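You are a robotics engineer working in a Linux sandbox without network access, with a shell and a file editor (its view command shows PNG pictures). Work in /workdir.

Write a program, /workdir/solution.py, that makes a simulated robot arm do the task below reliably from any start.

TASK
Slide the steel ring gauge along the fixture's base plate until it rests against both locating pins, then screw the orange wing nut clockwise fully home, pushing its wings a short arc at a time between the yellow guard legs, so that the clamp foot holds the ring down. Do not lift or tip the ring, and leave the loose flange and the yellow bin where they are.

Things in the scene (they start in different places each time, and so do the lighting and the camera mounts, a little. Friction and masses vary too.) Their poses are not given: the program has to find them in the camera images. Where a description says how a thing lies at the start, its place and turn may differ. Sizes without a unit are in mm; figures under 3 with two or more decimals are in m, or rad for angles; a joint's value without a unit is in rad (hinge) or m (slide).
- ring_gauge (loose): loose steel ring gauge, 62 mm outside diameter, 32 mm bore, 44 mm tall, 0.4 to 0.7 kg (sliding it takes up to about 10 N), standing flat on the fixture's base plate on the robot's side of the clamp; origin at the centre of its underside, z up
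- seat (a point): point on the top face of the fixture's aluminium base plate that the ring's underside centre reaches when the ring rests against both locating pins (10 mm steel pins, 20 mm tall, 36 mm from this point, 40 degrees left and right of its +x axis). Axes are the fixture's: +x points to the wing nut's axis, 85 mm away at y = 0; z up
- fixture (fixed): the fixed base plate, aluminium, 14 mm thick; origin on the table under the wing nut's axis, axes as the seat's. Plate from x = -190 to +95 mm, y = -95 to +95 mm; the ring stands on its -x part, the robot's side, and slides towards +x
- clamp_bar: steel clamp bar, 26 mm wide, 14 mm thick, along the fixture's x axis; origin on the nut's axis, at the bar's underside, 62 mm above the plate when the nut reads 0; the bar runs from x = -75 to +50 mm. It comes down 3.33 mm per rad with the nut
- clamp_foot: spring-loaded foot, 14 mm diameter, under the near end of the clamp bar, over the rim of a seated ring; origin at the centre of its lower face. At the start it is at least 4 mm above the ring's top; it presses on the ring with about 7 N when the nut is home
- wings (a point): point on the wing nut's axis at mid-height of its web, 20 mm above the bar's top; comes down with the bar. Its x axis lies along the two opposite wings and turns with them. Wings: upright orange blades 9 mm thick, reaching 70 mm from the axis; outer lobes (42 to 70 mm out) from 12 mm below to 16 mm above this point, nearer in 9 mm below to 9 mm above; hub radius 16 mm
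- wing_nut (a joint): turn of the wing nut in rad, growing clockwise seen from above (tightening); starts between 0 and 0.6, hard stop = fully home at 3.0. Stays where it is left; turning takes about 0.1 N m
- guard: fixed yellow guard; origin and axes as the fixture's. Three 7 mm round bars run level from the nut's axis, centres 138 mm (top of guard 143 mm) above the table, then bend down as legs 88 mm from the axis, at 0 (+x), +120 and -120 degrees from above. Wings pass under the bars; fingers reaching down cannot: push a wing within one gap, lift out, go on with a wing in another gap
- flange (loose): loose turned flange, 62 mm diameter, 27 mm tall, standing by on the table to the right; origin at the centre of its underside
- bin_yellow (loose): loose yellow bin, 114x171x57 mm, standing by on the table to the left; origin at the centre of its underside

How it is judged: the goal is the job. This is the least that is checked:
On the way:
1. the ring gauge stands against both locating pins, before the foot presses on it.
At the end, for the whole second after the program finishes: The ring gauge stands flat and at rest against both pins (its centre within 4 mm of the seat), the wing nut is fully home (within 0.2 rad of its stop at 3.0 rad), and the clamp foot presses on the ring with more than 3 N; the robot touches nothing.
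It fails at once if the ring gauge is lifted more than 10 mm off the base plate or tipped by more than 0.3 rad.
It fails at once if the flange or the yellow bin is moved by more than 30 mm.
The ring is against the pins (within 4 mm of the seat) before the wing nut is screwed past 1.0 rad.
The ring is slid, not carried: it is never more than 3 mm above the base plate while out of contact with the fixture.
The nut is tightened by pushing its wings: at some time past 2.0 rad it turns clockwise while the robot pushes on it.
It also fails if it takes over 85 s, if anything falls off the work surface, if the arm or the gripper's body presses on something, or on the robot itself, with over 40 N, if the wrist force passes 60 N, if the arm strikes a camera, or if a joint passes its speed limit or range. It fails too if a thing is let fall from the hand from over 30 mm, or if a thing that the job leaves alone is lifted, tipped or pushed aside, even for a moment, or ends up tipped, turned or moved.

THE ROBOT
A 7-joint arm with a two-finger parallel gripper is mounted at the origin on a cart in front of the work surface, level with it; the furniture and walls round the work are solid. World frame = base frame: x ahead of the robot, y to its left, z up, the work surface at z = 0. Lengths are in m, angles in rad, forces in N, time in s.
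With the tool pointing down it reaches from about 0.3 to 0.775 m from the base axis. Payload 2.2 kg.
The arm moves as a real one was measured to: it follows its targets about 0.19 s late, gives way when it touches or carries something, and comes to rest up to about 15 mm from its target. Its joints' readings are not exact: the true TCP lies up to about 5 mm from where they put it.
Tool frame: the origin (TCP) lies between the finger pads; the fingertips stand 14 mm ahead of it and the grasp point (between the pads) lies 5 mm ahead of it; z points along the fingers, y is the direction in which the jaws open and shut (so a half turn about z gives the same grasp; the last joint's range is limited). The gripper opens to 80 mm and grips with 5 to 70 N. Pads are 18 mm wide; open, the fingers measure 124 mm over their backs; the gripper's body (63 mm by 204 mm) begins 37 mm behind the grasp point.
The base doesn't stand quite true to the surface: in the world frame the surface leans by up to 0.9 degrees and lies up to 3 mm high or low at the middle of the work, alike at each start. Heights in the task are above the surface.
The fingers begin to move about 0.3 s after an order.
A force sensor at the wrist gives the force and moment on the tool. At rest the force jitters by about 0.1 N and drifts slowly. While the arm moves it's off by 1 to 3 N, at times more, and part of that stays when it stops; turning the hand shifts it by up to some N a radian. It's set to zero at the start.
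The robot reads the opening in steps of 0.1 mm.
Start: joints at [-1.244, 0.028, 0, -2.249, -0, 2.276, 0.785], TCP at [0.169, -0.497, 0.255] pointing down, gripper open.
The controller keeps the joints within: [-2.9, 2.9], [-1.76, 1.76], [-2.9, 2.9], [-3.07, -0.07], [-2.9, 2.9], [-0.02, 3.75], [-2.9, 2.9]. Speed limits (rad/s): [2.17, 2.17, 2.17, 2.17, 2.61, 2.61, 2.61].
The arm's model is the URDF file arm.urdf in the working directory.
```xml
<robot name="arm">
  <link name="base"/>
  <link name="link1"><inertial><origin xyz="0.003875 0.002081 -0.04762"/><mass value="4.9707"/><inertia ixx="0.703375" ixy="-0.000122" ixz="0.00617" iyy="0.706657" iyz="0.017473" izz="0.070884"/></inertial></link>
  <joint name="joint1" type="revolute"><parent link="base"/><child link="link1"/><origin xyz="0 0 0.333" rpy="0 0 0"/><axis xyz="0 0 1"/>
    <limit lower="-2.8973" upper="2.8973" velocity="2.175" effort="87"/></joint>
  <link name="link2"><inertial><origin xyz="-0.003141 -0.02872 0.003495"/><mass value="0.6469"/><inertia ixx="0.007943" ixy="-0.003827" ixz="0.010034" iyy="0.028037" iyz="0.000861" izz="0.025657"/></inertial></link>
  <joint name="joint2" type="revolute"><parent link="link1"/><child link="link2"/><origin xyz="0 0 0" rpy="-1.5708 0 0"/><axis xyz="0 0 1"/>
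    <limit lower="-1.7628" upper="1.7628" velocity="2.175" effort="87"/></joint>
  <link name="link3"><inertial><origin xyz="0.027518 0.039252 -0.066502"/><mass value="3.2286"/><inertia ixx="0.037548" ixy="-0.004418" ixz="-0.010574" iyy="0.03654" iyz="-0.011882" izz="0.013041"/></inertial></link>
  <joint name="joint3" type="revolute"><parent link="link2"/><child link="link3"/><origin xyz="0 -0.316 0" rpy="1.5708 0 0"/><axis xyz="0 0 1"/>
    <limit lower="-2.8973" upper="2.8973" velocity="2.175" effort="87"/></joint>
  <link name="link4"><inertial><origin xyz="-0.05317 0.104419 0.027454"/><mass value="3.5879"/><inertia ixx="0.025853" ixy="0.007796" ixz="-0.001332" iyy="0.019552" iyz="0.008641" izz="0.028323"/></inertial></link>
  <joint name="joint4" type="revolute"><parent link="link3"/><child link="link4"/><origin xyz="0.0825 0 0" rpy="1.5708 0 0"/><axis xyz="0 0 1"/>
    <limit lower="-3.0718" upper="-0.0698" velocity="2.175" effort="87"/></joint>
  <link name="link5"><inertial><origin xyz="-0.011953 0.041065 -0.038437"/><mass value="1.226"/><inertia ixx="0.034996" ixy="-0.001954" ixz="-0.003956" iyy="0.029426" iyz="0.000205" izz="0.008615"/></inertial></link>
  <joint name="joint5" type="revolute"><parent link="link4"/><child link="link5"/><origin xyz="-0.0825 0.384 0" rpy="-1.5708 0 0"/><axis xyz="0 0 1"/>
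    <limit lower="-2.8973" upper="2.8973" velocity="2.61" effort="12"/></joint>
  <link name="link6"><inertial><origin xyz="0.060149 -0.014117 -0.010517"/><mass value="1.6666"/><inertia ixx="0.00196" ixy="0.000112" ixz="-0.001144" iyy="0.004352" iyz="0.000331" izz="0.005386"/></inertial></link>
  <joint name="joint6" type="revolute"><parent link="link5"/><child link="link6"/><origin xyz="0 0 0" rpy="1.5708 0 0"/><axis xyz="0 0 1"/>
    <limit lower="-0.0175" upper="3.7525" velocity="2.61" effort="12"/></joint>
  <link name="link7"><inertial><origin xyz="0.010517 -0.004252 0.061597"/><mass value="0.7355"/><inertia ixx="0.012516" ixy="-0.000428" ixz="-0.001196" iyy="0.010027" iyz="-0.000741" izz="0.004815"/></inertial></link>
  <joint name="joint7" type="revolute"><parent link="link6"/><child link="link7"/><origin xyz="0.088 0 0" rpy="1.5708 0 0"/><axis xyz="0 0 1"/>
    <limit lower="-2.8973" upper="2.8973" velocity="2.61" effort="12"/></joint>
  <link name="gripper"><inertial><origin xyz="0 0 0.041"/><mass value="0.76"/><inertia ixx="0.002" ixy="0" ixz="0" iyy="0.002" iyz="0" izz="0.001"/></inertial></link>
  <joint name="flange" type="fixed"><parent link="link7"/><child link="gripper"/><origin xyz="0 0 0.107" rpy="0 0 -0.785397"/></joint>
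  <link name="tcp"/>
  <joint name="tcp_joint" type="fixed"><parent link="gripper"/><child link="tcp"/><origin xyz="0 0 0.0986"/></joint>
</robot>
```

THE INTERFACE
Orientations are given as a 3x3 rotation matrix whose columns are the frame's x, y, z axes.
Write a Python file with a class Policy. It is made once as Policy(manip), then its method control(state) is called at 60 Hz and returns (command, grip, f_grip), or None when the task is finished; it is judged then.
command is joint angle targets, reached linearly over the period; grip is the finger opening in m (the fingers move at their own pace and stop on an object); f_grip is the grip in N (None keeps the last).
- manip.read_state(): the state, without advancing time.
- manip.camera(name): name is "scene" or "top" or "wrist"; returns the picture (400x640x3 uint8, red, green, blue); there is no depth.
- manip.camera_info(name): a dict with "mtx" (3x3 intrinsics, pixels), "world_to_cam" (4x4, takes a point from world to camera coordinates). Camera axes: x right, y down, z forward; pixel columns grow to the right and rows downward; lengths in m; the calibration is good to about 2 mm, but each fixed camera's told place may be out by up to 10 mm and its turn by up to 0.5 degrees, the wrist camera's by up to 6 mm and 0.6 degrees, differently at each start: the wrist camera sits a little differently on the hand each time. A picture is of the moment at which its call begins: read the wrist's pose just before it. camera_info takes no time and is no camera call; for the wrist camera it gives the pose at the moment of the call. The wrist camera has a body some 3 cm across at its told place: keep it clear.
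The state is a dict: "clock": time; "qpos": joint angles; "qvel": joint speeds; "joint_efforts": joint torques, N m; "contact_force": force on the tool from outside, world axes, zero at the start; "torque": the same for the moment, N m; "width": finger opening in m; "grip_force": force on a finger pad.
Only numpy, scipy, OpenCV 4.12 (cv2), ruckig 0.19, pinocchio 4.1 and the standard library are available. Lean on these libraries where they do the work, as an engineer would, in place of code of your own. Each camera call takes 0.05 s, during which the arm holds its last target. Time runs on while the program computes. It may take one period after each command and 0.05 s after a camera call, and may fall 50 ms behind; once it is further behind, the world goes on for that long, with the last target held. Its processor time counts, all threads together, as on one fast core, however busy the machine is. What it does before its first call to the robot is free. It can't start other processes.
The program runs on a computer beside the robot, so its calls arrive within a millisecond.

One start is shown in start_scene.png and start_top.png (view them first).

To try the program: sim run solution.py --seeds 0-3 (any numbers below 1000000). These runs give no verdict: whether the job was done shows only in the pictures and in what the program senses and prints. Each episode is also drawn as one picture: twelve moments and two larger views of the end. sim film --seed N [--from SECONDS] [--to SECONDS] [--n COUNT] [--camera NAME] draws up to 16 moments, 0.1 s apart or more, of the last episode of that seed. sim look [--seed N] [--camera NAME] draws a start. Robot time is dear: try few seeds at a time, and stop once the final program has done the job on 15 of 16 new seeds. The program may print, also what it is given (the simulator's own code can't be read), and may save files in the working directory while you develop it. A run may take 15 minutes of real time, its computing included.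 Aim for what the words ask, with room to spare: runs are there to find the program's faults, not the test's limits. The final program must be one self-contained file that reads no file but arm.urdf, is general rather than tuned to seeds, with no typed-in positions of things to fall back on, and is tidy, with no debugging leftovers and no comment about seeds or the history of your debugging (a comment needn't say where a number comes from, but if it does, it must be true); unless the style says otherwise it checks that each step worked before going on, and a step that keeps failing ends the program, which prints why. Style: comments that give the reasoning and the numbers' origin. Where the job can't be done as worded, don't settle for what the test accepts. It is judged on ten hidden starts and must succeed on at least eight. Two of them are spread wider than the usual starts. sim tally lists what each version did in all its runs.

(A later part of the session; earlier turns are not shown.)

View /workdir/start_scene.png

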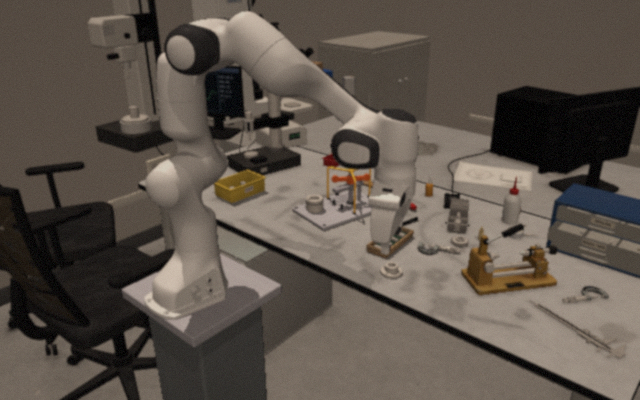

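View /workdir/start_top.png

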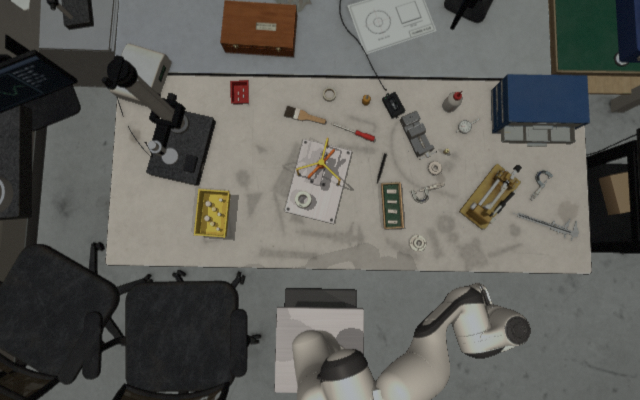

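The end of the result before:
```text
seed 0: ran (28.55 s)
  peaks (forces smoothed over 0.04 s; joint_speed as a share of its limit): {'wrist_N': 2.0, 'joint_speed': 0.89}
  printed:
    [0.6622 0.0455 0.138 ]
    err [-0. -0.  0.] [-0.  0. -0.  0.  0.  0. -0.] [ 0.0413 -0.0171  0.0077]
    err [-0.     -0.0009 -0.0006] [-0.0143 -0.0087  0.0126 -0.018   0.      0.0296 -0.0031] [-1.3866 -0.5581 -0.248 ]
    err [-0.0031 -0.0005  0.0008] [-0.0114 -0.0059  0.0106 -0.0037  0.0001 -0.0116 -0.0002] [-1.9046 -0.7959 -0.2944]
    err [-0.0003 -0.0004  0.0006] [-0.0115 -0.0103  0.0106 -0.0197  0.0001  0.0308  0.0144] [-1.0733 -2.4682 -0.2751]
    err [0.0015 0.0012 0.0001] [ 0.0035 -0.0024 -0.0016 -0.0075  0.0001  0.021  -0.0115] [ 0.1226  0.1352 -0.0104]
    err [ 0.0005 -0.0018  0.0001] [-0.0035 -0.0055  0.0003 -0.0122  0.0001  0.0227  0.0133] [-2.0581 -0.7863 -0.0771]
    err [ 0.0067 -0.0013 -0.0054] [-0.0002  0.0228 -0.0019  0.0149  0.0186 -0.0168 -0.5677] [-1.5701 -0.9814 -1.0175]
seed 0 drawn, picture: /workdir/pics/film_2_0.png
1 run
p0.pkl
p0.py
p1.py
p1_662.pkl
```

```bash
cd /workdir; python3 -c "
import pickle,cv2,numpy as np
top,V,L=pickle.load(open('dev/p1_662.pkl','rb'))
I=[v['im'][...,::-1] for v in V[1:]]
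cv2.imwrite('m.png',np.vstack([np.hstack(I[:2]),np.hstack(I[2:4]),np.hstack(I[4:6])]))
import matplotlib
"

```

View /workdir/m.png

View /workdir/pics/film_2_0.png

```text
Traceback (most recent call last):
  File "<string>", line 6, in <module>
    import matplotlib
ModuleNotFoundError: No module named 'matplotlib'
```

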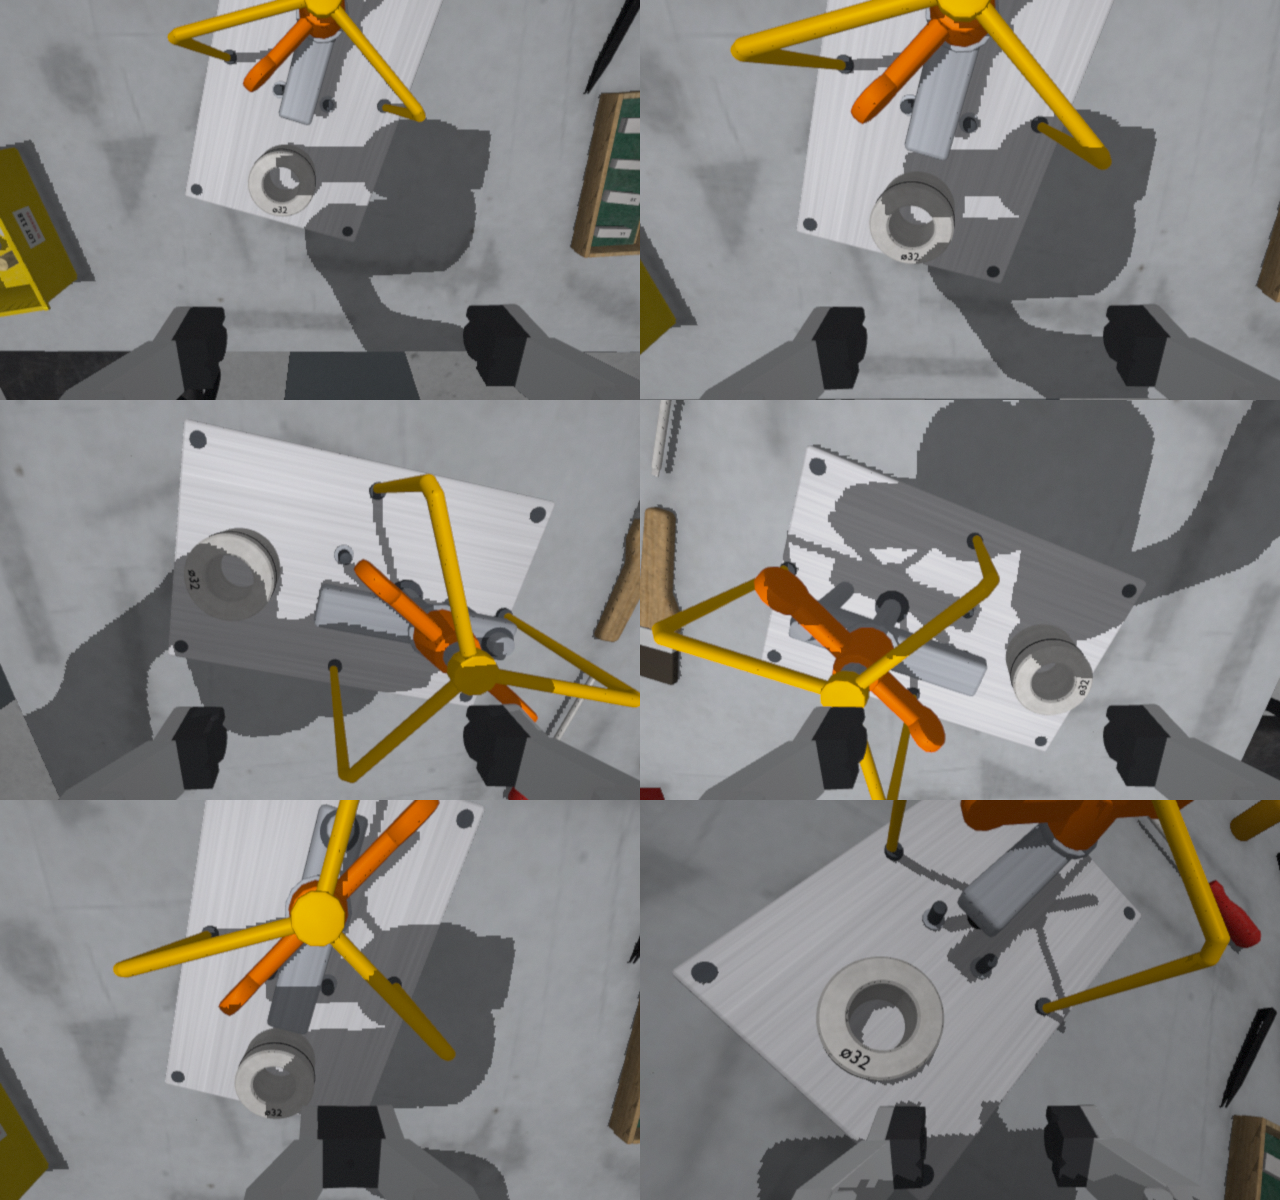

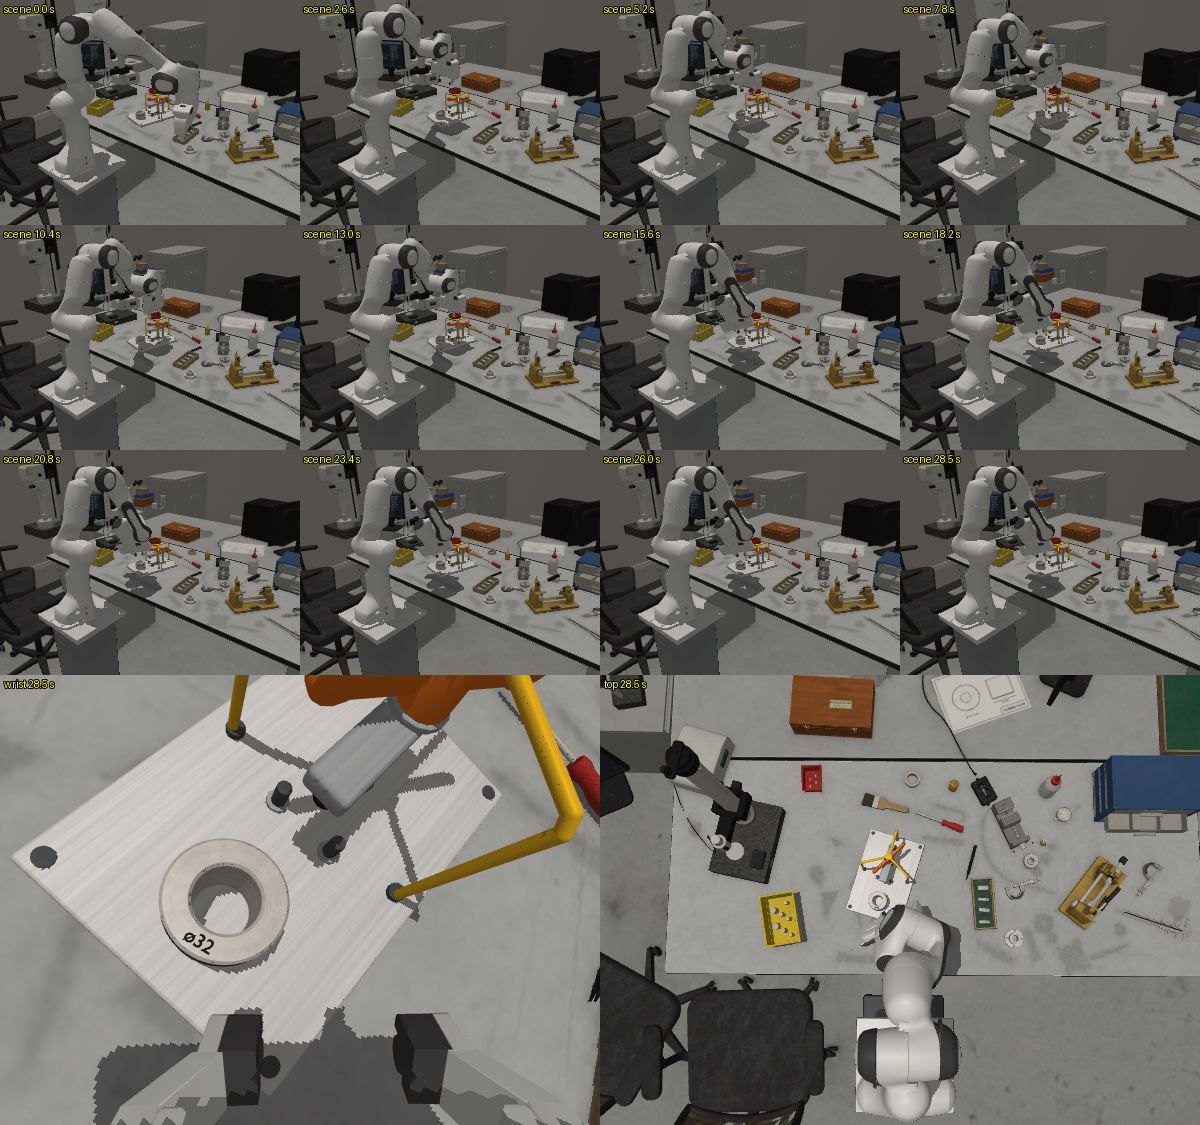

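```bash
cd /workdir; cat > dev/a1.py <<'E'
import pickle,numpy as np,pinocchio as pin
np.set_printoptions(precision=3,suppress=True,linewidth=200)
top,V,L=pickle.load(open('dev/p1_662.pkl','rb'))
mod=pin.buildModelFromUrdf('arm.urdf'); d=mod.createData(); f=mod.getFrameId('tcp')
def fk(q): pin.framesForwardKinematics(mod,d,q); return d.oMf[f].homogeneous.copy()
for i,(s,q) in enumerate(L):
    if i%12==0: print('%.2f'%s['clock'],q,s['qpos']-q,1000*(fk(s['qpos'])-fk(q))[:3,3],s['contact_force'])
E
python3 dev/a1.py
```

```text
0.00 [-1.244  0.027  0.    -2.248 -0.     2.276  0.785] [-0. -0.  0. -0.  0.  0. -0.] [-0.002 -0.001 -0.   ] [0. 0. 0.]
0.30 [-1.237  0.027  0.    -2.248 -0.     2.276  0.786] [-0.008 -0.     0.    -0.    -0.     0.    -0.   ] [-3.776 -1.186 -0.079] [-0.183 -0.155 -0.041]
0.50 [-1.197  0.028  0.    -2.245 -0.     2.275  0.788] [-0.041 -0.001  0.001 -0.003 -0.     0.002 -0.003] [-20.046  -6.684  -0.515] [-0.759 -0.223 -0.087]
0.70 [-1.111  0.03   0.    -2.24  -0.     2.271  0.794] [-0.09  -0.003  0.003 -0.008  0.     0.005 -0.008] [-42.56  -16.728  -1.446] [-1.791 -0.473 -0.214]
0.90 [-0.978  0.033  0.    -2.232 -0.     2.266  0.802] [-0.139 -0.006  0.006 -0.015  0.     0.01  -0.017] [-61.967 -32.177  -2.336] [-1.683 -1.125 -0.474]
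1.10 [-0.807  0.037  0.    -2.221 -0.     2.259  0.813] [-0.178 -0.011  0.011 -0.021  0.     0.017 -0.019] [-71.229 -52.891  -1.872] [-0.793 -0.704 -0.577]
1.30 [-0.613  0.042  0.    -2.209 -0.     2.252  0.825] [-0.201 -0.012  0.015 -0.023  0.     0.025 -0.017] [-66.722 -73.471  -1.581] [-2.195 -0.854 -0.484]
1.50 [-0.416  0.047  0.    -2.196 -0.     2.244  0.838] [-0.205 -0.01   0.017 -0.024  0.     0.033 -0.013] [-50.348 -86.678  -2.236] [ 0.106  0.868 -0.245]
1.70 [-0.236  0.051  0.    -2.185 -0.     2.237  0.849] [-0.188 -0.007  0.019 -0.022  0.     0.036 -0.009] [-29.238 -86.352  -2.759] [-0.476 -0.069 -0.306]
1.90 [-0.089  0.055  0.    -2.176 -0.     2.231  0.858] [-0.155 -0.006  0.019 -0.021  0.     0.035 -0.005] [-11.561 -72.289  -2.469] [-0.108 -0.342 -0.139]
2.10 [ 0.013  0.057  0.    -2.17  -0.     2.227  0.865] [-0.11  -0.007  0.019 -0.02   0.     0.033 -0.003] [ -1.731 -49.373  -1.829] [-1.444  0.411  0.632]
2.30 [ 0.067  0.059  0.    -2.166 -0.     2.225  0.868] [-0.065 -0.008  0.019 -0.019  0.     0.032 -0.002] [  0.878 -24.627  -1.172] [-1.619  1.338  0.463]
2.50 [ 0.083  0.059  0.    -2.165 -0.     2.224  0.869] [-0.029 -0.009  0.019 -0.018  0.     0.03  -0.003] [ 0.256 -5.378 -0.723] [-1.874  0.064 -0.592]
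2.70 [ 0.083  0.059  0.    -2.165 -0.     2.224  0.869] [-0.015 -0.009  0.016 -0.018  0.     0.03  -0.003] [-0.198  0.979 -0.573] [-1.621 -0.299 -0.366]
2.90 [ 0.083  0.059  0.    -2.165 -0.     2.224  0.869] [-0.014 -0.009  0.013 -0.018  0.     0.03  -0.003] [-0.071 -0.578 -0.567] [-1.416 -0.889 -0.163]
3.10 [ 0.083  0.059  0.    -2.165 -0.     2.224  0.869] [-0.014 -0.009  0.013 -0.018  0.     0.03  -0.003] [-0.042 -0.929 -0.569] [-1.356 -0.444 -0.277]
3.30 [ 0.083  0.059  0.    -2.165 -0.     2.224  0.869] [-0.014 -0.009  0.013 -0.018  0.     0.03  -0.003] [-0.039 -0.929 -0.562] [-1.411 -0.539 -0.288]
3.55 [ 0.083  0.061  0.    -2.165 -0.     2.226  0.869] [-0.014 -0.011  0.013 -0.018  0.     0.028 -0.003] [-0.378 -0.932  0.332] [-1.408 -0.561 -0.158]
3.75 [ 0.083  0.089  0.    -2.163 -0.     2.252  0.869] [-0.014 -0.037  0.013 -0.02   0.     0.002 -0.003] [-4.606 -1.008 11.262] [-1.684 -0.417 -0.327]
3.95 [ 0.082  0.144  0.    -2.158 -0.     2.302  0.868] [-0.013 -0.073  0.012 -0.022  0.    -0.047 -0.002] [-12.051  -1.079  26.533] [-2.06  -0.349  0.125]
4.15 [ 0.081  0.196  0.    -2.153 -0.     2.35   0.867] [-0.012 -0.078  0.012 -0.023  0.    -0.057 -0.001] [-12.738  -0.917  28.198] [-1.519 -0.865 -0.16 ]
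4.35 [ 0.081  0.218  0.    -2.151 -0.     2.37   0.866] [-0.011 -0.041  0.011 -0.02   0.    -0.029 -0.   ] [-9.035 -0.783 12.431] [-1.526 -1.235 -1.415]
4.55 [ 0.081  0.219  0.    -2.151 -0.     2.371  0.866] [-0.011 -0.01   0.011 -0.011  0.    -0.012 -0.   ] [-5.656 -0.684 -0.029] [-1.329 -0.228 -0.772]
4.75 [ 0.081  0.219  0.    -2.151 -0.     2.371  0.866] [-0.011 -0.006  0.011 -0.005  0.    -0.012 -0.   ] [-3.828 -0.545  0.104] [-1.816 -0.93   0.084]
4.95 [ 0.081  0.219  0.    -2.151 -0.     2.371  0.866] [-0.011 -0.006  0.011 -0.004  0.    -0.012 -0.   ] [-3.148 -0.49   0.771] [-1.709 -0.466 -0.34 ]
5.15 [ 0.081  0.219  0.    -2.151 -0.     2.371  0.866] [-0.011 -0.006  0.011 -0.004  0.    -0.012 -0.   ] [-3.149 -0.492  0.767] [-1.869 -0.575 -0.388]
5.40 [ 0.081  0.22   0.    -2.151 -0.     2.37   0.861] [-0.011 -0.006  0.011 -0.004  0.    -0.011  0.005] [-3.291 -0.556  0.767] [-1.859 -0.533 -0.385]
5.60 [ 0.082  0.225  0.    -2.142 -0.     2.368  0.783] [-0.013 -0.012  0.011 -0.013  0.    -0.009  0.08 ] [-5.411 -1.542  0.779] [-2.028 -0.615 -0.165]
5.80 [ 0.086  0.24   0.    -2.12  -0.     2.36   0.58 ] [-0.015 -0.026  0.011 -0.031  0.    -0.001  0.207] [-9.66  -3.338  1.746] [-1.726 -0.782 -0.101]
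6.00 [ 0.092  0.263  0.    -2.086 -0.     2.349  0.273] [-0.017 -0.039  0.011 -0.049  0.     0.01   0.318] [-12.972  -4.813   2.772] [-1.111 -0.442  0.213]
6.20 [ 0.098  0.288  0.    -2.049 -0.     2.337 -0.068] [-0.018 -0.044  0.011 -0.059  0.     0.022  0.366] [-13.545  -5.43    2.962] [-2.003 -1.539  0.202]
6.40 [ 0.104  0.309  0.    -2.016 -0.     2.326 -0.362] [-0.017 -0.041  0.011 -0.058  0.     0.033  0.33 ] [-11.196  -4.88    2.567] [-2.052 -1.805 -0.655]
6.60 [ 0.107  0.323  0.    -1.996 -0.     2.319 -0.545] [-0.015 -0.031  0.011 -0.047  0.     0.038  0.226] [-7.068 -3.322  1.764] [-1.799 -2.829 -0.409]
6.80 [ 0.108  0.327  0.    -1.99  -0.     2.317 -0.604] [-0.013 -0.019  0.011 -0.031  0.     0.035  0.102] [-3.049 -1.509  1.071] [-1.646 -2.471 -0.467]
7.00 [ 0.108  0.327  0.    -1.99  -0.     2.317 -0.606] [-0.012 -0.012  0.011 -0.022  0.     0.032  0.032] [-0.7   -0.556  0.665] [-1.395 -2.345 -0.359]
7.20 [ 0.108  0.327  0.    -1.99  -0.     2.317 -0.606] [-0.012 -0.01   0.011 -0.02   0.     0.031  0.017] [-0.282 -0.448  0.589] [-1.291 -2.166 -0.177]
7.40 [ 0.108  0.327  0.    -1.99  -0.     2.317 -0.606] [-0.012 -0.01   0.011 -0.02   0.     0.031  0.015] [-0.253 -0.438  0.639] [-1.163 -2.487 -0.191]
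7.60 [ 0.108  0.327  0.    -1.99  -0.     2.317 -0.606] [-0.011 -0.01   0.011 -0.02   0.     0.031  0.014] [-0.261 -0.426  0.629] [-1.076 -2.484 -0.239]
7.85 [ 0.108  0.327  0.    -1.99  -0.     2.317 -0.604] [-0.011 -0.01   0.011 -0.02   0.     0.031  0.012] [-0.256 -0.39   0.639] [-1.075 -2.456 -0.335]
8.05 [ 0.107  0.327  0.    -1.99  -0.     2.317 -0.571] [-0.011 -0.01   0.011 -0.02   0.     0.031 -0.021] [-0.277  0.064  0.638] [-0.99  -2.302 -0.368]
8.25 [ 0.105  0.327  0.    -1.99  -0.     2.317 -0.469] [-0.008 -0.01   0.01  -0.019  0.     0.031 -0.104] [-0.265  0.923  0.628] [-1.369 -2.935  0.001]
8.45 [ 0.101  0.327  0.    -1.991 -0.     2.317 -0.284] [-0.004 -0.009  0.008 -0.018  0.     0.03  -0.193] [-0.2    2.183  0.63 ] [-1.86  -2.311  0.167]
8.65 [ 0.095  0.326  0.    -1.992 -0.     2.318 -0.016] [ 0.002 -0.009  0.005 -0.017  0.     0.03  -0.28 ] [-0.09   3.922  0.624] [-1.613 -3.445 -0.691]
8.85 [ 0.087  0.325  0.    -1.993 -0.     2.318  0.319] [ 0.008 -0.008  0.001 -0.016  0.     0.03  -0.353] [0.125 5.62  0.621] [-2.441 -1.396 -0.813]
9.05 [ 0.079  0.324  0.    -1.995 -0.     2.319  0.698] [ 0.011 -0.007 -0.001 -0.014  0.     0.029 -0.403] [0.453 6.425 0.603] [-2.717 -2.022  0.109]
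9.25 [ 0.07   0.323  0.    -1.997 -0.     2.319  1.089] [ 0.011 -0.006 -0.001 -0.013  0.     0.028 -0.423] [0.777 6.374 0.538] [-1.575 -0.994  0.043]
9.45 [ 0.062  0.322  0.    -1.998 -0.     2.32   1.462] [ 0.011 -0.005 -0.001 -0.011  0.     0.026 -0.409] [1.026 6.062 0.445] [-1.266 -0.32   0.653]
9.65 [ 0.054  0.321  0.    -1.999 -0.     2.32   1.788] [ 0.011 -0.004 -0.002 -0.01   0.     0.024 -0.365] [1.212 5.469 0.349] [-0.359 -0.888  0.144]
9.85 [ 0.049  0.32   0.    -2.001 -0.     2.321  2.042] [ 0.009 -0.003 -0.002 -0.009  0.     0.023 -0.294] [1.342 4.556 0.245] [-0.734  0.148  0.374]
10.05 [ 0.045  0.32   0.    -2.001 -0.     2.321  2.213] [ 0.007 -0.003 -0.002 -0.008  0.     0.022 -0.209] [1.44  3.456 0.18 ] [-0.302  1.171 -0.242]
10.25 [ 0.043  0.32   0.    -2.002 -0.     2.321  2.302] [ 0.005 -0.002 -0.002 -0.008  0.     0.021 -0.122] [1.498 2.387 0.136] [-0.705  0.337 -0.028]
10.45 [ 0.042  0.319  0.    -2.002 -0.     2.321  2.327] [ 0.004 -0.002 -0.002 -0.008  0.     0.021 -0.052] [1.52  1.556 0.12 ] [ 0.039  0.62  -0.49 ]
10.65 [ 0.042  0.319  0.    -2.002 -0.     2.321  2.328] [ 0.004 -0.002 -0.002 -0.008  0.     0.021 -0.019] [1.517 1.213 0.11 ] [ 0.464 -0.121  0.179]
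10.85 [ 0.042  0.319  0.    -2.002 -0.     2.321  2.328] [ 0.003 -0.002 -0.002 -0.008  0.     0.021 -0.013] [1.513 1.193 0.104] [0.159 0.103 0.147]
11.05 [ 0.042  0.319  0.    -2.002 -0.     2.321  2.328] [ 0.003 -0.002 -0.002 -0.008  0.     0.021 -0.012] [1.512 1.207 0.109] [0.286 0.185 0.048]
11.25 [ 0.042  0.319  0.    -2.002 -0.     2.321  2.328] [ 0.003 -0.002 -0.002 -0.008  0.     0.021 -0.011] [1.515 1.192 0.108] [ 0.173  0.086 -0.002]
11.50 [ 0.042  0.319  0.    -2.002 -0.     2.321  2.323] [ 0.003 -0.002 -0.002 -0.008  0.     0.021 -0.006] [1.509 1.125 0.102] [ 0.092  0.194 -0.056]
11.70 [ 0.044  0.32   0.    -2.001 -0.     2.321  2.245] [ 0.002 -0.003 -0.002 -0.008  0.     0.021  0.071] [1.497 0.067 0.111] [ 0.087  0.065 -0.04 ]
11.90 [ 0.049  0.32   0.    -2.001 -0.     2.321  2.042] [-0.003 -0.003 -0.002 -0.008  0.     0.021  0.205] [ 1.46  -2.7    0.111] [ 0.725 -0.178 -0.176]
12.10 [ 0.055  0.321  0.    -2.    -0.     2.32   1.737] [-0.009 -0.004 -0.001 -0.009  0.     0.022  0.315] [ 1.385 -5.872  0.108] [-0.146  0.006 -0.499]
12.30 [ 0.063  0.321  0.    -1.999 -0.     2.32   1.397] [-0.011 -0.004 -0.    -0.011  0.     0.022  0.363] [ 1.199 -6.605  0.109] [-0.87   0.332 -0.574]
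12.50 [ 0.07   0.322  0.    -1.998 -0.     2.32   1.104] [-0.01  -0.005  0.    -0.011  0.     0.022  0.328] [ 0.953 -5.709  0.109] [-1.24   0.899 -0.394]
12.70 [ 0.074  0.322  0.    -1.997 -0.     2.32   0.922] [-0.007 -0.005  0.    -0.012  0.     0.023  0.225] [ 0.733 -4.253  0.105] [-1.496 -1.04  -0.069]
12.90 [ 0.075  0.323  0.    -1.997 -0.     2.32   0.863] [-0.005 -0.005  0.    -0.012  0.     0.023  0.1  ] [ 0.585 -2.671  0.109] [-1.708 -0.533 -0.456]
13.10 [ 0.075  0.323  0.    -1.997 -0.     2.32   0.861] [-0.004 -0.005  0.    -0.012  0.     0.023  0.031] [ 0.525 -1.88   0.108] [-1.391 -0.19  -0.262]
13.30 [ 0.075  0.323  0.    -1.997 -0.     2.32   0.861] [-0.003 -0.005  0.    -0.012  0.     0.023  0.016] [ 0.519 -1.839  0.106] [-1.689 -1.009 -0.425]
13.50 [ 0.075  0.323  0.    -1.997 -0.     2.32   0.861] [-0.003 -0.005  0.    -0.012  0.     0.023  0.014] [ 0.523 -1.837  0.107] [-2.017 -0.714 -0.122]
13.70 [ 0.075  0.323  0.    -1.997 -0.     2.32   0.861] [-0.003 -0.005  0.    -0.012  0.     0.023  0.013] [ 0.526 -1.847  0.114] [-1.938 -0.742 -0.113]
13.95 [ 0.075  0.322  0.    -1.998 -0.009  2.322  0.87 ] [-0.003 -0.005  0.    -0.011  0.009  0.02   0.004] [ 0.269 -0.892  0.167] [-2.082 -0.681 -0.087]
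14.15 [ 0.072  0.319  0.    -2.014 -0.15   2.365  1.007] [ 0.    -0.002  0.     0.005  0.14  -0.023 -0.13 ] [-3.897 11.317  0.29 ] [-1.809  0.096 -0.2  ]
14.35 [ 0.063  0.309  0.    -2.056 -0.518  2.477  1.366] [ 0.009  0.008 -0.     0.046  0.358 -0.118 -0.357] [-11.399  19.624  -1.221] [-1.377 -0.139 -0.343]
14.55 [ 0.05   0.295  0.    -2.119 -1.071  2.645  1.906] [ 0.015  0.022 -0.001  0.087  0.548 -0.182 -0.553] [-3.143 -3.655  1.723] [-0.412 -1.242 -0.278]
14.75 [ 0.035  0.279  0.    -2.189 -1.687  2.832  2.507] [ 0.02   0.038 -0.001  0.103  0.719 -0.197 -0.734] [ 30.734 -26.755  16.441] [-0.649 -1.333 -0.332]
14.95 [ 0.022  0.266  0.    -2.25  -2.217  2.993  3.024] [ 0.022  0.049 -0.001  0.099  0.802 -0.169 -0.823] [ 68.675 -11.33   29.806] [-1.094 -0.766 -0.946]
15.15 [ 0.015  0.258  0.    -2.288 -2.547  3.093  3.345] [ 0.019  0.046 -0.001  0.071  0.681 -0.112 -0.712] [67.461 19.586 23.474] [-2.199  1.162 -1.264]
15.35 [ 0.012  0.255  0.    -2.3   -2.655  3.126  3.45 ] [ 0.012  0.036 -0.001  0.035  0.33  -0.051 -0.595] [31.081 20.619  3.775] [-1.735 -0.951 -2.399]
15.55 [ 0.012  0.255  0.    -2.3   -2.658  3.127  3.453] [ 0.001  0.028 -0.002  0.015  0.064 -0.022 -0.568] [ 8.096  1.89  -6.752] [-2.293 -2.749 -1.659]
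15.75 [ 0.012  0.255  0.    -2.3   -2.658  3.127  3.453] [-0.     0.024 -0.002  0.015  0.025 -0.017 -0.568] [ 6.698 -0.962 -5.84 ] [-0.994 -1.453 -0.924]
15.95 [ 0.012  0.255  0.    -2.3   -2.658  3.127  3.453] [-0.     0.023 -0.002  0.015  0.019 -0.017 -0.568] [ 6.674 -1.286 -5.411] [-1.556 -0.927 -0.979]
16.15 [ 0.012  0.255  0.    -2.3   -2.658  3.127  3.453] [-0.     0.023 -0.002  0.015  0.019 -0.017 -0.568] [ 6.655 -1.337 -5.424] [-1.6   -1.011 -1.064]
16.40 [ 0.025  0.211  0.    -2.363 -2.715  3.106  3.522] [-0.014  0.066 -0.002  0.077  0.073  0.003 -0.636] [26.379 -1.401 -5.536] [ 0.277 -0.783 -0.266]
16.60 [ 0.025  0.211  0.    -2.363 -2.715  3.106  3.522] [-0.008  0.044 -0.001  0.039  0.026  0.003 -0.636] [10.744 -1.805 -8.005] [-2.283 -1.478 -1.045]
16.80 [ 0.025  0.211  0.    -2.363 -2.715  3.106  3.522] [-0.006  0.028 -0.001  0.024  0.019  0.003 -0.636] [ 6.153 -1.519 -5.369] [-1.338 -1.376 -1.044]
17.00 [ 0.025  0.211  0.    -2.363 -2.715  3.106  3.522] [-0.006  0.025 -0.001  0.022  0.018  0.003 -0.636] [ 6.007 -1.613 -4.46 ] [-1.235 -1.819 -0.948]
17.20 [ 0.025  0.211  0.    -2.363 -2.715  3.107  3.522] [-0.006  0.025 -0.001  0.022  0.017  0.003 -0.636] [ 5.919 -1.627 -4.51 ] [-1.216 -1.769 -0.861]
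17.40 [ 0.025  0.212  0.    -2.361 -2.714  3.107  3.52 ] [-0.006  0.024 -0.001  0.021  0.016  0.003 -0.635] [ 5.534 -1.625 -4.518] [-1.406 -1.734 -0.844]
17.60 [ 0.024  0.215  0.    -2.357 -2.71   3.108  3.516] [-0.005  0.021 -0.001  0.017  0.013  0.002 -0.63 ] [ 4.184 -1.633 -4.522] [-1.311 -1.836 -1.033]
17.80 [ 0.023  0.22   0.    -2.35  -2.703  3.111  3.507] [-0.003  0.016 -0.001  0.009  0.006 -0.001 -0.622] [ 1.723 -1.648 -4.532] [-1.34  -1.57  -0.977]
18.00 [ 0.02   0.227  0.    -2.339 -2.694  3.114  3.496] [-0.001  0.009 -0.001 -0.001 -0.004 -0.004 -0.61 ] [-1.6   -1.652 -4.524] [-1.336 -1.599 -0.88 ]
18.20 [ 0.018  0.236  0.    -2.328 -2.683  3.118  3.483] [ 0.002  0.001 -0.001 -0.01  -0.015 -0.008 -0.597] [-3.824 -1.625 -3.545] [-1.855 -1.926 -1.501]
18.40 [ 0.015  0.243  0.    -2.317 -2.673  3.121  3.471] [ 0.004 -0.007 -0.001 -0.014 -0.024 -0.011 -0.579] [-4.074 -1.498 -1.367] [-1.345 -1.477 -0.891]
18.60 [ 0.014  0.249  0.    -2.308 -2.665  3.124  3.462] [ 0.006 -0.013 -0.001 -0.017 -0.024 -0.014 -0.568] [-3.72  -0.892  0.762] [-1.835 -1.233 -1.016]
18.80 [ 0.012  0.253  0.    -2.302 -2.66   3.126  3.456] [ 0.007 -0.016 -0.001 -0.017 -0.022 -0.016 -0.561] [-2.966 -0.302  2.17 ] [-1.609 -1.04  -0.89 ]
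19.00 [ 0.012  0.255  0.    -2.3   -2.658  3.127  3.454] [ 0.007 -0.014 -0.001 -0.015 -0.019 -0.017 -0.558] [-1.897  0.021  2.223] [-1.517 -1.923 -1.053]
19.20 [ 0.012  0.255  0.    -2.3   -2.658  3.127  3.453] [ 0.007 -0.012 -0.001 -0.012 -0.018 -0.017 -0.557] [-1.131 -0.012  1.859] [-1.473 -1.336 -0.855]
19.40 [ 0.012  0.255  0.    -2.3   -2.658  3.127  3.453] [ 0.007 -0.011 -0.001 -0.012 -0.017 -0.017 -0.557] [-0.957 -0.051  1.706] [-1.63  -1.444 -1.141]
19.60 [ 0.012  0.255  0.    -2.3   -2.658  3.127  3.453] [ 0.007 -0.011 -0.001 -0.012 -0.017 -0.017 -0.557] [-0.936 -0.046  1.72 ] [-1.42  -1.245 -1.018]
19.80 [ 0.012  0.255  0.    -2.3   -2.658  3.127  3.453] [ 0.007 -0.011 -0.001 -0.012 -0.017 -0.017 -0.557] [-0.94  -0.045  1.713] [-1.458 -1.08  -0.987]
20.00 [ 0.035  0.252  0.    -2.317 -2.505  3.108  3.32 ] [-0.016 -0.008 -0.001  0.005 -0.17   0.002 -0.424] [ -0.939 -20.046   1.713] [-1.462 -1.209 -1.016]
20.20 [ 0.035  0.252  0.    -2.317 -2.505  3.108  3.32 ] [-0.009 -0.005  0.001  0.005 -0.057  0.002 -0.421] [ 1.692 -7.676  2.899] [-1.444 -0.864 -0.593]
20.40 [ 0.035  0.252  0.    -2.317 -2.505  3.108  3.32 ] [-0.003 -0.003  0.002  0.005 -0.024  0.002 -0.421] [ 1.911 -1.775  2.442] [-1.388 -1.676 -0.752]
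20.60 [ 0.035  0.252  0.    -2.317 -2.505  3.108  3.32 ] [-0.003 -0.002  0.002  0.005 -0.02   0.002 -0.421] [ 1.968 -1.525  2.351] [-0.989 -1.441 -0.901]
20.80 [ 0.035  0.252  0.    -2.317 -2.505  3.108  3.32 ] [-0.003 -0.002  0.002  0.005 -0.02   0.002 -0.421] [ 1.986 -1.497  2.365] [-1.048 -1.316 -0.996]
21.00 [ 0.035  0.252  0.    -2.317 -2.507  3.108  3.322] [-0.002 -0.002  0.002  0.005 -0.018  0.002 -0.423] [ 1.992 -1.283  2.37 ] [-1.238 -1.288 -0.962]
21.20 [ 0.033  0.252  0.    -2.316 -2.515  3.109  3.329] [-0.001 -0.003  0.002  0.004 -0.01   0.001 -0.43 ] [ 1.999 -0.262  2.382] [-1.165 -1.188 -0.973]
21.40 [ 0.031  0.252  0.    -2.314 -2.532  3.111  3.343] [ 0.001 -0.003  0.002  0.002  0.007 -0.001 -0.444] [2.006 1.854 2.399] [-1.134 -1.151 -0.943]
21.60 [ 0.027  0.253  0.    -2.312 -2.556  3.114  3.364] [ 0.005 -0.003  0.002 -0.     0.03  -0.004 -0.465] [1.995 4.879 2.401] [-1.012 -1.136 -0.86 ]
21.80 [ 0.023  0.253  0.    -2.308 -2.584  3.118  3.389] [ 0.009 -0.004  0.001 -0.004  0.041 -0.008 -0.49 ] [1.423 6.83  1.953] [-1.224 -0.775 -0.742]
22.00 [ 0.019  0.254  0.    -2.305 -2.612  3.121  3.413] [ 0.009 -0.004  0.001 -0.007  0.042 -0.011 -0.514] [0.726 6.685 1.292] [-1.68  -0.915 -0.622]
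22.20 [ 0.015  0.254  0.    -2.303 -2.635  3.124  3.433] [ 0.008 -0.005  0.001 -0.009  0.038 -0.014 -0.534] [0.045 5.752 0.636] [-1.52  -0.98  -1.305]
22.40 [ 0.013  0.255  0.    -2.301 -2.65   3.126  3.447] [ 0.007 -0.005  0.001 -0.011  0.031 -0.016 -0.548] [-0.477  4.649  0.145] [-1.64  -0.792 -0.859]
22.60 [ 0.012  0.255  0.    -2.3   -2.657  3.126  3.453] [ 0.006 -0.005  0.001 -0.011  0.023 -0.017 -0.554] [-0.456  3.537  0.084] [-1.783 -1.222 -0.79 ]
22.80 [ 0.012  0.255  0.    -2.3   -2.658  3.127  3.453] [ 0.006 -0.005  0.001 -0.01   0.017 -0.017 -0.555] [-0.324  2.805  0.15 ] [-1.256 -1.004 -1.141]
23.00 [ 0.012  0.255  0.    -2.3   -2.658  3.127  3.453] [ 0.006 -0.005  0.001 -0.01   0.016 -0.017 -0.555] [-0.302  2.674  0.162] [-1.353 -1.134 -0.867]
23.20 [ 0.012  0.255  0.    -2.3   -2.658  3.127  3.453] [ 0.006 -0.005  0.001 -0.01   0.016 -0.017 -0.555] [-0.302  2.657  0.159] [-1.431 -1.13  -0.869]
23.40 [ 0.012  0.255  0.    -2.3   -2.658  3.127  3.453] [ 0.006 -0.005  0.001 -0.01   0.016 -0.017 -0.555] [-0.309  2.656  0.158] [-1.352 -1.13  -0.846]
23.60 [ 0.006  0.244  0.    -2.305 -2.626  3.133  3.416] [ 0.012  0.005  0.001 -0.005 -0.017 -0.024 -0.517] [-0.143  2.705 -3.919] [-1.364 -1.045 -0.865]
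23.80 [-0.019  0.205  0.    -2.322 -2.504  3.159  3.274] [ 0.025  0.038  0.     0.012 -0.069 -0.037 -0.37 ] [  1.449   3.412 -15.591] [-0.81  -0.196 -1.414]
24.00 [-0.019  0.205  0.    -2.322 -2.504  3.159  3.274] [ 0.008  0.02   0.     0.012 -0.027 -0.021 -0.37 ] [ 4.379 -0.245 -5.968] [-1.629 -1.558 -0.68 ]
24.20 [-0.019  0.205  0.    -2.322 -2.504  3.159  3.274] [ 0.006  0.017  0.     0.012 -0.021 -0.019 -0.37 ] [ 5.042 -0.561 -4.289] [-1.101 -1.167 -0.765]
24.40 [-0.019  0.205  0.    -2.322 -2.504  3.159  3.274] [ 0.006  0.017  0.     0.012 -0.02  -0.019 -0.37 ] [ 5.087 -0.495 -4.26 ] [-1.131 -1.349 -0.886]
24.60 [-0.018  0.206  0.    -2.322 -2.504  3.159  3.275] [ 0.006  0.017  0.     0.012 -0.019 -0.019 -0.371] [ 5.1   -0.477 -4.144] [-1.228 -1.157 -0.805]
24.80 [-0.017  0.208  0.    -2.321 -2.511  3.157  3.282] [ 0.005  0.015  0.     0.011 -0.013 -0.018 -0.378] [ 5.135 -0.466 -3.304] [-1.332 -0.923 -0.789]
25.00 [-0.014  0.212  0.    -2.319 -2.525  3.154  3.299] [ 0.002  0.01   0.     0.009  0.002 -0.015 -0.396] [ 5.213 -0.446 -1.327] [-1.449 -1.111 -0.822]
25.20 [-0.01   0.22   0.    -2.316 -2.548  3.15   3.326] [-0.002  0.003  0.     0.006  0.025 -0.01  -0.422] [ 5.295 -0.425  1.681] [-1.321 -1.097 -0.765]
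25.40 [-0.004  0.228  0.    -2.312 -2.576  3.144  3.358] [-0.008 -0.006  0.     0.002  0.038 -0.004 -0.456] [ 4.73  -1.407  4.864] [-1.242 -1.161 -0.708]
25.60 [ 0.001  0.238  0.    -2.308 -2.604  3.138  3.391] [-0.011 -0.012  0.    -0.002  0.041  0.002 -0.49 ] [ 2.989 -2.273  6.314] [-1.02  -1.622 -1.059]
25.80 [ 0.006  0.246  0.    -2.304 -2.629  3.133  3.42 ] [-0.012 -0.014  0.    -0.006  0.039  0.007 -0.519] [ 0.487 -1.95   5.773] [-1.789 -1.27  -1.066]
26.00 [ 0.01   0.251  0.    -2.302 -2.647  3.129  3.441] [-0.011 -0.014  0.    -0.008  0.032  0.011 -0.54 ] [-1.738 -1.647  4.713] [-1.638 -1.164 -0.436]
26.20 [ 0.012  0.254  0.    -2.301 -2.656  3.127  3.451] [-0.01  -0.013  0.    -0.009  0.025  0.013 -0.551] [-3.109 -1.53   3.684] [-1.825 -1.692 -1.285]
26.40 [ 0.012  0.255  0.    -2.3   -2.658  3.127  3.453] [-0.008 -0.011  0.    -0.008  0.018  0.013 -0.554] [-3.256 -1.42   2.942] [-1.624 -1.594 -0.93 ]
26.60 [ 0.012  0.255  0.    -2.3   -2.658  3.127  3.453] [-0.008 -0.01   0.    -0.007  0.015  0.013 -0.555] [-3.119 -1.363  2.63 ] [-1.817 -1.575 -0.817]
26.80 [ 0.012  0.255  0.    -2.3   -2.658  3.127  3.453] [-0.008 -0.01   0.    -0.007  0.015  0.013 -0.555] [-3.062 -1.375  2.624] [-1.715 -1.697 -0.988]
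27.00 [ 0.012  0.255  0.    -2.3   -2.658  3.127  3.453] [-0.008 -0.01   0.    -0.007  0.015  0.013 -0.555] [-3.056 -1.382  2.632] [-1.805 -1.515 -0.904]
27.20 [ 0.012  0.255  0.    -2.3   -2.658  3.127  3.453] [-0.008 -0.01   0.    -0.007  0.015  0.013 -0.555] [-3.056 -1.389  2.631] [-1.777 -1.707 -0.949]
```

```bash
cd /workdir; cat > dev/a2.py <<'E'
import pickle,numpy as np,pinocchio as pin
from scipy.optimize import least_squares
np.set_printoptions(precision=3,suppress=True,linewidth=200)
top,V,L=pickle.load(open('dev/p1_662.pkl','rb'))
mod=pin.buildModelFromUrdf('arm.urdf'); d=mod.createData(); f=mod.getFrameId('tcp')
t=np.array([s['clock'] for s,q in L]); Q=np.array([s['qpos'] for s,q in L]); QD=np.array([s['qvel'] for s,q in L]); TA=np.array([s['joint_efforts'] for s,q in L]); C=np.clip(np.array([q for s,q in L]),-2.9,[2.9]*5+[3.75,2.9])
G=np.array([pin.computeGeneralizedGravity(mod,d,q).copy() for q in Q])
print('noise q',Q[-20:].std(0)*1e3,'qd',QD[-20:].std(0),'tau',TA[-20:].std(0))
for i in np.nonzero((t>16.25)&(t<16.8))[0]: print('%.3f'%t[i],C[i,[1,3]],Q[i,[1,3]],QD[i,[1,3]],(TA-G)[i])
for i in np.nonzero((t>19.85)&(t<20.4))[0]: print('%.3f'%t[i],C[i,[0,4]],Q[i,[0,4]],QD[i,[0,4]],(TA-G)[i])
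E
python3 dev/a2.py
```

```text
noise q [0.004 0.005 0.003 0.005 0.007 0.005 0.01 ] qd [0.001 0.001 0.001 0.001 0.001 0.001 0.001] tau [0.007 0.008 0.01  0.009 0.009 0.006 0.008]
16.317 [ 0.22 -2.35] [ 0.277 -2.285] [ 0.    -0.001] [ 0.369 -1.285  0.517 -0.982 -0.814  0.984 -0.046]
16.333 [ 0.211 -2.363] [ 0.277 -2.285] [-0.001  0.001] [ 0.361 -1.279  0.5   -0.987 -0.803  0.99  -0.042]
16.350 [ 0.211 -2.363] [ 0.277 -2.285] [-0.     0.001] [ 0.371 -1.292  0.514 -1.002 -0.802  0.989 -0.03 ]
16.367 [ 0.211 -2.363] [ 0.277 -2.285] [-0.001 -0.   ] [ 0.36  -1.288  0.511 -0.986 -0.791  0.988 -0.03 ]
16.383 [ 0.211 -2.363] [ 0.277 -2.285] [-0.003 -0.004] [ 0.722 -1.351  0.708 -1.933 -1.251  1.095 -0.201]
16.400 [ 0.211 -2.363] [ 0.277 -2.286] [-0.02  -0.039] [ 1.596 -1.544  1.17  -4.283 -2.1    1.335 -0.483]
16.417 [ 0.211 -2.363] [ 0.277 -2.287] [-0.049 -0.101] [ 1.485 -1.814  1.048 -4.249 -1.45   1.211 -0.241]
16.433 [ 0.211 -2.363] [ 0.276 -2.289] [-0.077 -0.156] [ 1.163 -1.949  0.872 -3.224 -0.776  0.972  0.011]
16.450 [ 0.211 -2.363] [ 0.274 -2.292] [-0.098 -0.195] [ 1.055 -2.006  0.846 -2.42  -0.601  0.802  0.073]
16.467 [ 0.211 -2.363] [ 0.272 -2.295] [-0.112 -0.219] [ 0.957 -2.029  0.828 -1.809 -0.567  0.665  0.061]
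16.483 [ 0.211 -2.363] [ 0.27  -2.299] [-0.123 -0.231] [ 0.872 -2.026  0.775 -1.298 -0.57   0.532  0.065]
16.500 [ 0.211 -2.363] [ 0.268 -2.303] [-0.13  -0.235] [ 0.797 -1.988  0.703 -0.951 -0.596  0.449  0.036]
16.517 [ 0.211 -2.363] [ 0.266 -2.307] [-0.134 -0.231] [ 0.756 -1.912  0.647 -0.681 -0.622  0.366  0.018]
16.533 [ 0.211 -2.363] [ 0.264 -2.311] [-0.135 -0.221] [ 0.715 -1.853  0.627 -0.517 -0.655  0.315  0.01 ]
16.550 [ 0.211 -2.363] [ 0.262 -2.314] [-0.132 -0.207] [ 0.675 -1.774  0.585 -0.408 -0.682  0.261 -0.003]
16.567 [ 0.211 -2.363] [ 0.259 -2.317] [-0.131 -0.19 ] [ 0.658 -1.669  0.549 -0.369 -0.688  0.237 -0.033]
16.583 [ 0.211 -2.363] [ 0.257 -2.321] [-0.128 -0.175] [ 0.618 -1.598  0.54  -0.362 -0.709  0.214 -0.037]
16.600 [ 0.211 -2.363] [ 0.255 -2.323] [-0.123 -0.158] [ 0.603 -1.51   0.511 -0.365 -0.729  0.218 -0.036]
16.617 [ 0.211 -2.363] [ 0.253 -2.326] [-0.117 -0.142] [ 0.6   -1.412  0.517 -0.429 -0.73   0.193 -0.032]
16.633 [ 0.211 -2.363] [ 0.251 -2.328] [-0.109 -0.124] [ 0.601 -1.333  0.511 -0.496 -0.742  0.205 -0.054]
16.650 [ 0.211 -2.363] [ 0.25 -2.33] [-0.101 -0.11 ] [ 0.6   -1.25   0.518 -0.577 -0.767  0.222 -0.043]
16.667 [ 0.211 -2.363] [ 0.248 -2.332] [-0.096 -0.095] [ 0.609 -1.167  0.497 -0.653 -0.76   0.21  -0.056]
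16.683 [ 0.211 -2.363] [ 0.246 -2.333] [-0.09  -0.083] [ 0.6   -1.117  0.507 -0.727 -0.761  0.224 -0.059]
16.700 [ 0.211 -2.363] [ 0.245 -2.334] [-0.082 -0.071] [ 0.631 -1.075  0.518 -0.806 -0.775  0.248 -0.052]
16.717 [ 0.211 -2.363] [ 0.244 -2.336] [-0.074 -0.061] [ 0.65  -1.027  0.518 -0.889 -0.784  0.255 -0.057]
16.733 [ 0.211 -2.363] [ 0.243 -2.336] [-0.066 -0.05 ] [ 0.644 -1.     0.525 -0.947 -0.78   0.254 -0.062]
16.750 [ 0.211 -2.363] [ 0.242 -2.337] [-0.059 -0.042] [ 0.663 -0.972  0.529 -1.02  -0.783  0.27  -0.06 ]
16.767 [ 0.211 -2.363] [ 0.241 -2.338] [-0.054 -0.035] [ 0.679 -0.969  0.533 -1.07  -0.789  0.266 -0.069]
16.783 [ 0.211 -2.363] [ 0.24  -2.338] [-0.048 -0.029] [ 0.702 -0.961  0.542 -1.121 -0.809  0.287 -0.071]
19.867 [ 0.012 -2.658] [ 0.019 -2.675] [-0.    -0.001] [-0.659  0.619 -0.247  0.157  0.952  0.573  0.331]
19.883 [ 0.012 -2.658] [ 0.019 -2.675] [-0.  0.] [-0.664  0.641 -0.237  0.143  0.939  0.579  0.321]
19.900 [ 0.012 -2.658] [ 0.019 -2.675] [ 0.001 -0.   ] [-0.65   0.616 -0.247  0.159  0.943  0.57   0.338]
19.917 [ 0.012 -2.658] [ 0.019 -2.675] [ 0.    -0.001] [-0.666  0.62  -0.238  0.158  0.948  0.553  0.334]
19.933 [ 0.012 -2.658] [ 0.019 -2.675] [-0.    -0.001] [-0.658  0.633 -0.229  0.158  0.947  0.564  0.325]
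19.950 [ 0.017 -2.626] [ 0.019 -2.675] [ 0.001 -0.   ] [-0.646  0.625 -0.244  0.16   0.944  0.573  0.341]
19.967 [ 0.03  -2.537] [ 0.019 -2.675] [-0.001 -0.001] [-0.666  0.632 -0.239  0.158  0.962  0.568  0.332]
19.983 [ 0.035 -2.505] [ 0.019 -2.675] [-0.001  0.001] [-0.66   0.626 -0.243  0.154  0.955  0.582  0.326]
20.000 [ 0.035 -2.505] [ 0.019 -2.675] [ 0.001 -0.001] [-0.657  0.62  -0.255  0.153  0.941  0.572  0.331]
20.017 [ 0.035 -2.505] [ 0.019 -2.675] [-0.001  0.001] [-0.656  0.616 -0.249  0.162  0.947  0.562  0.33 ]
20.033 [ 0.035 -2.505] [ 0.019 -2.674] [-0.003  0.112] [-0.005  0.643  0.282  0.011  2.007  0.57   0.54 ]
20.050 [ 0.035 -2.505] [ 0.019 -2.67 ] [-0.008  0.51 ] [ 1.868  0.714  1.764 -0.453  4.105  0.515  0.862]
20.067 [ 0.035 -2.505] [ 0.019 -2.658] [0.002 0.893] [ 2.901  0.818  2.565 -0.901  2.637  0.525  0.229]
20.083 [ 0.035 -2.505] [ 0.019 -2.641] [0.009 1.008] [ 2.725  0.908  2.227 -1.085  1.105  0.491 -0.178]
20.100 [ 0.035 -2.505] [ 0.019 -2.625] [0.031 0.936] [ 2.163  0.911  1.702 -1.11   0.564  0.425 -0.274]
20.117 [ 0.035 -2.505] [ 0.02  -2.611] [0.047 0.822] [ 1.692  0.842  1.261 -1.089  0.459  0.366 -0.23 ]
20.133 [ 0.035 -2.505] [ 0.021 -2.598] [0.059 0.71 ] [ 1.267  0.784  0.913 -1.06   0.457  0.292 -0.172]
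20.150 [ 0.035 -2.505] [ 0.022 -2.587] [0.068 0.61 ] [ 0.882  0.757  0.601 -1.031  0.502  0.241 -0.099]
20.167 [ 0.035 -2.505] [ 0.023 -2.577] [0.073 0.522] [ 0.576  0.723  0.369 -0.985  0.55   0.214 -0.042]
20.183 [ 0.035 -2.505] [ 0.024 -2.569] [0.074 0.446] [ 0.31   0.676  0.182 -0.965  0.582  0.184  0.014]
20.200 [ 0.035 -2.505] [ 0.025 -2.562] [0.075 0.38 ] [ 0.137  0.643  0.032 -0.925  0.61   0.167  0.043]
20.217 [ 0.035 -2.505] [ 0.027 -2.557] [0.071 0.324] [-0.     0.615 -0.067 -0.912  0.653  0.114  0.086]
20.233 [ 0.035 -2.505] [ 0.028 -2.552] [0.065 0.276] [-0.103  0.602 -0.121 -0.867  0.685  0.108  0.113]
20.250 [ 0.035 -2.505] [ 0.029 -2.547] [0.058 0.234] [-0.152  0.587 -0.147 -0.88   0.708  0.106  0.122]
20.267 [ 0.035 -2.505] [ 0.03  -2.544] [0.051 0.198] [-0.171  0.566 -0.144 -0.857  0.738  0.1    0.142]
20.283 [ 0.035 -2.505] [ 0.031 -2.541] [0.043 0.167] [-0.165  0.561 -0.132 -0.861  0.756  0.108  0.167]
20.300 [ 0.035 -2.505] [ 0.031 -2.538] [0.033 0.139] [-0.111  0.544 -0.109 -0.851  0.797  0.11   0.158]
20.317 [ 0.035 -2.505] [ 0.032 -2.536] [0.024 0.119] [-0.042  0.55  -0.082 -0.855  0.791  0.124  0.166]
20.333 [ 0.035 -2.505] [ 0.032 -2.534] [0.014 0.096] [ 0.017  0.534 -0.042 -0.844  0.834  0.133  0.169]
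20.350 [ 0.035 -2.505] [ 0.032 -2.533] [0.007 0.082] [ 0.096  0.539  0.015 -0.849  0.846  0.146  0.174]
20.367 [ 0.035 -2.505] [ 0.032 -2.531] [0.    0.066] [ 0.191  0.543  0.05  -0.842  0.858  0.153  0.167]
20.383 [ 0.035 -2.505] [ 0.032 -2.53 ] [-0.002  0.053] [ 0.224  0.561  0.078 -0.843  0.868  0.153  0.186]
```

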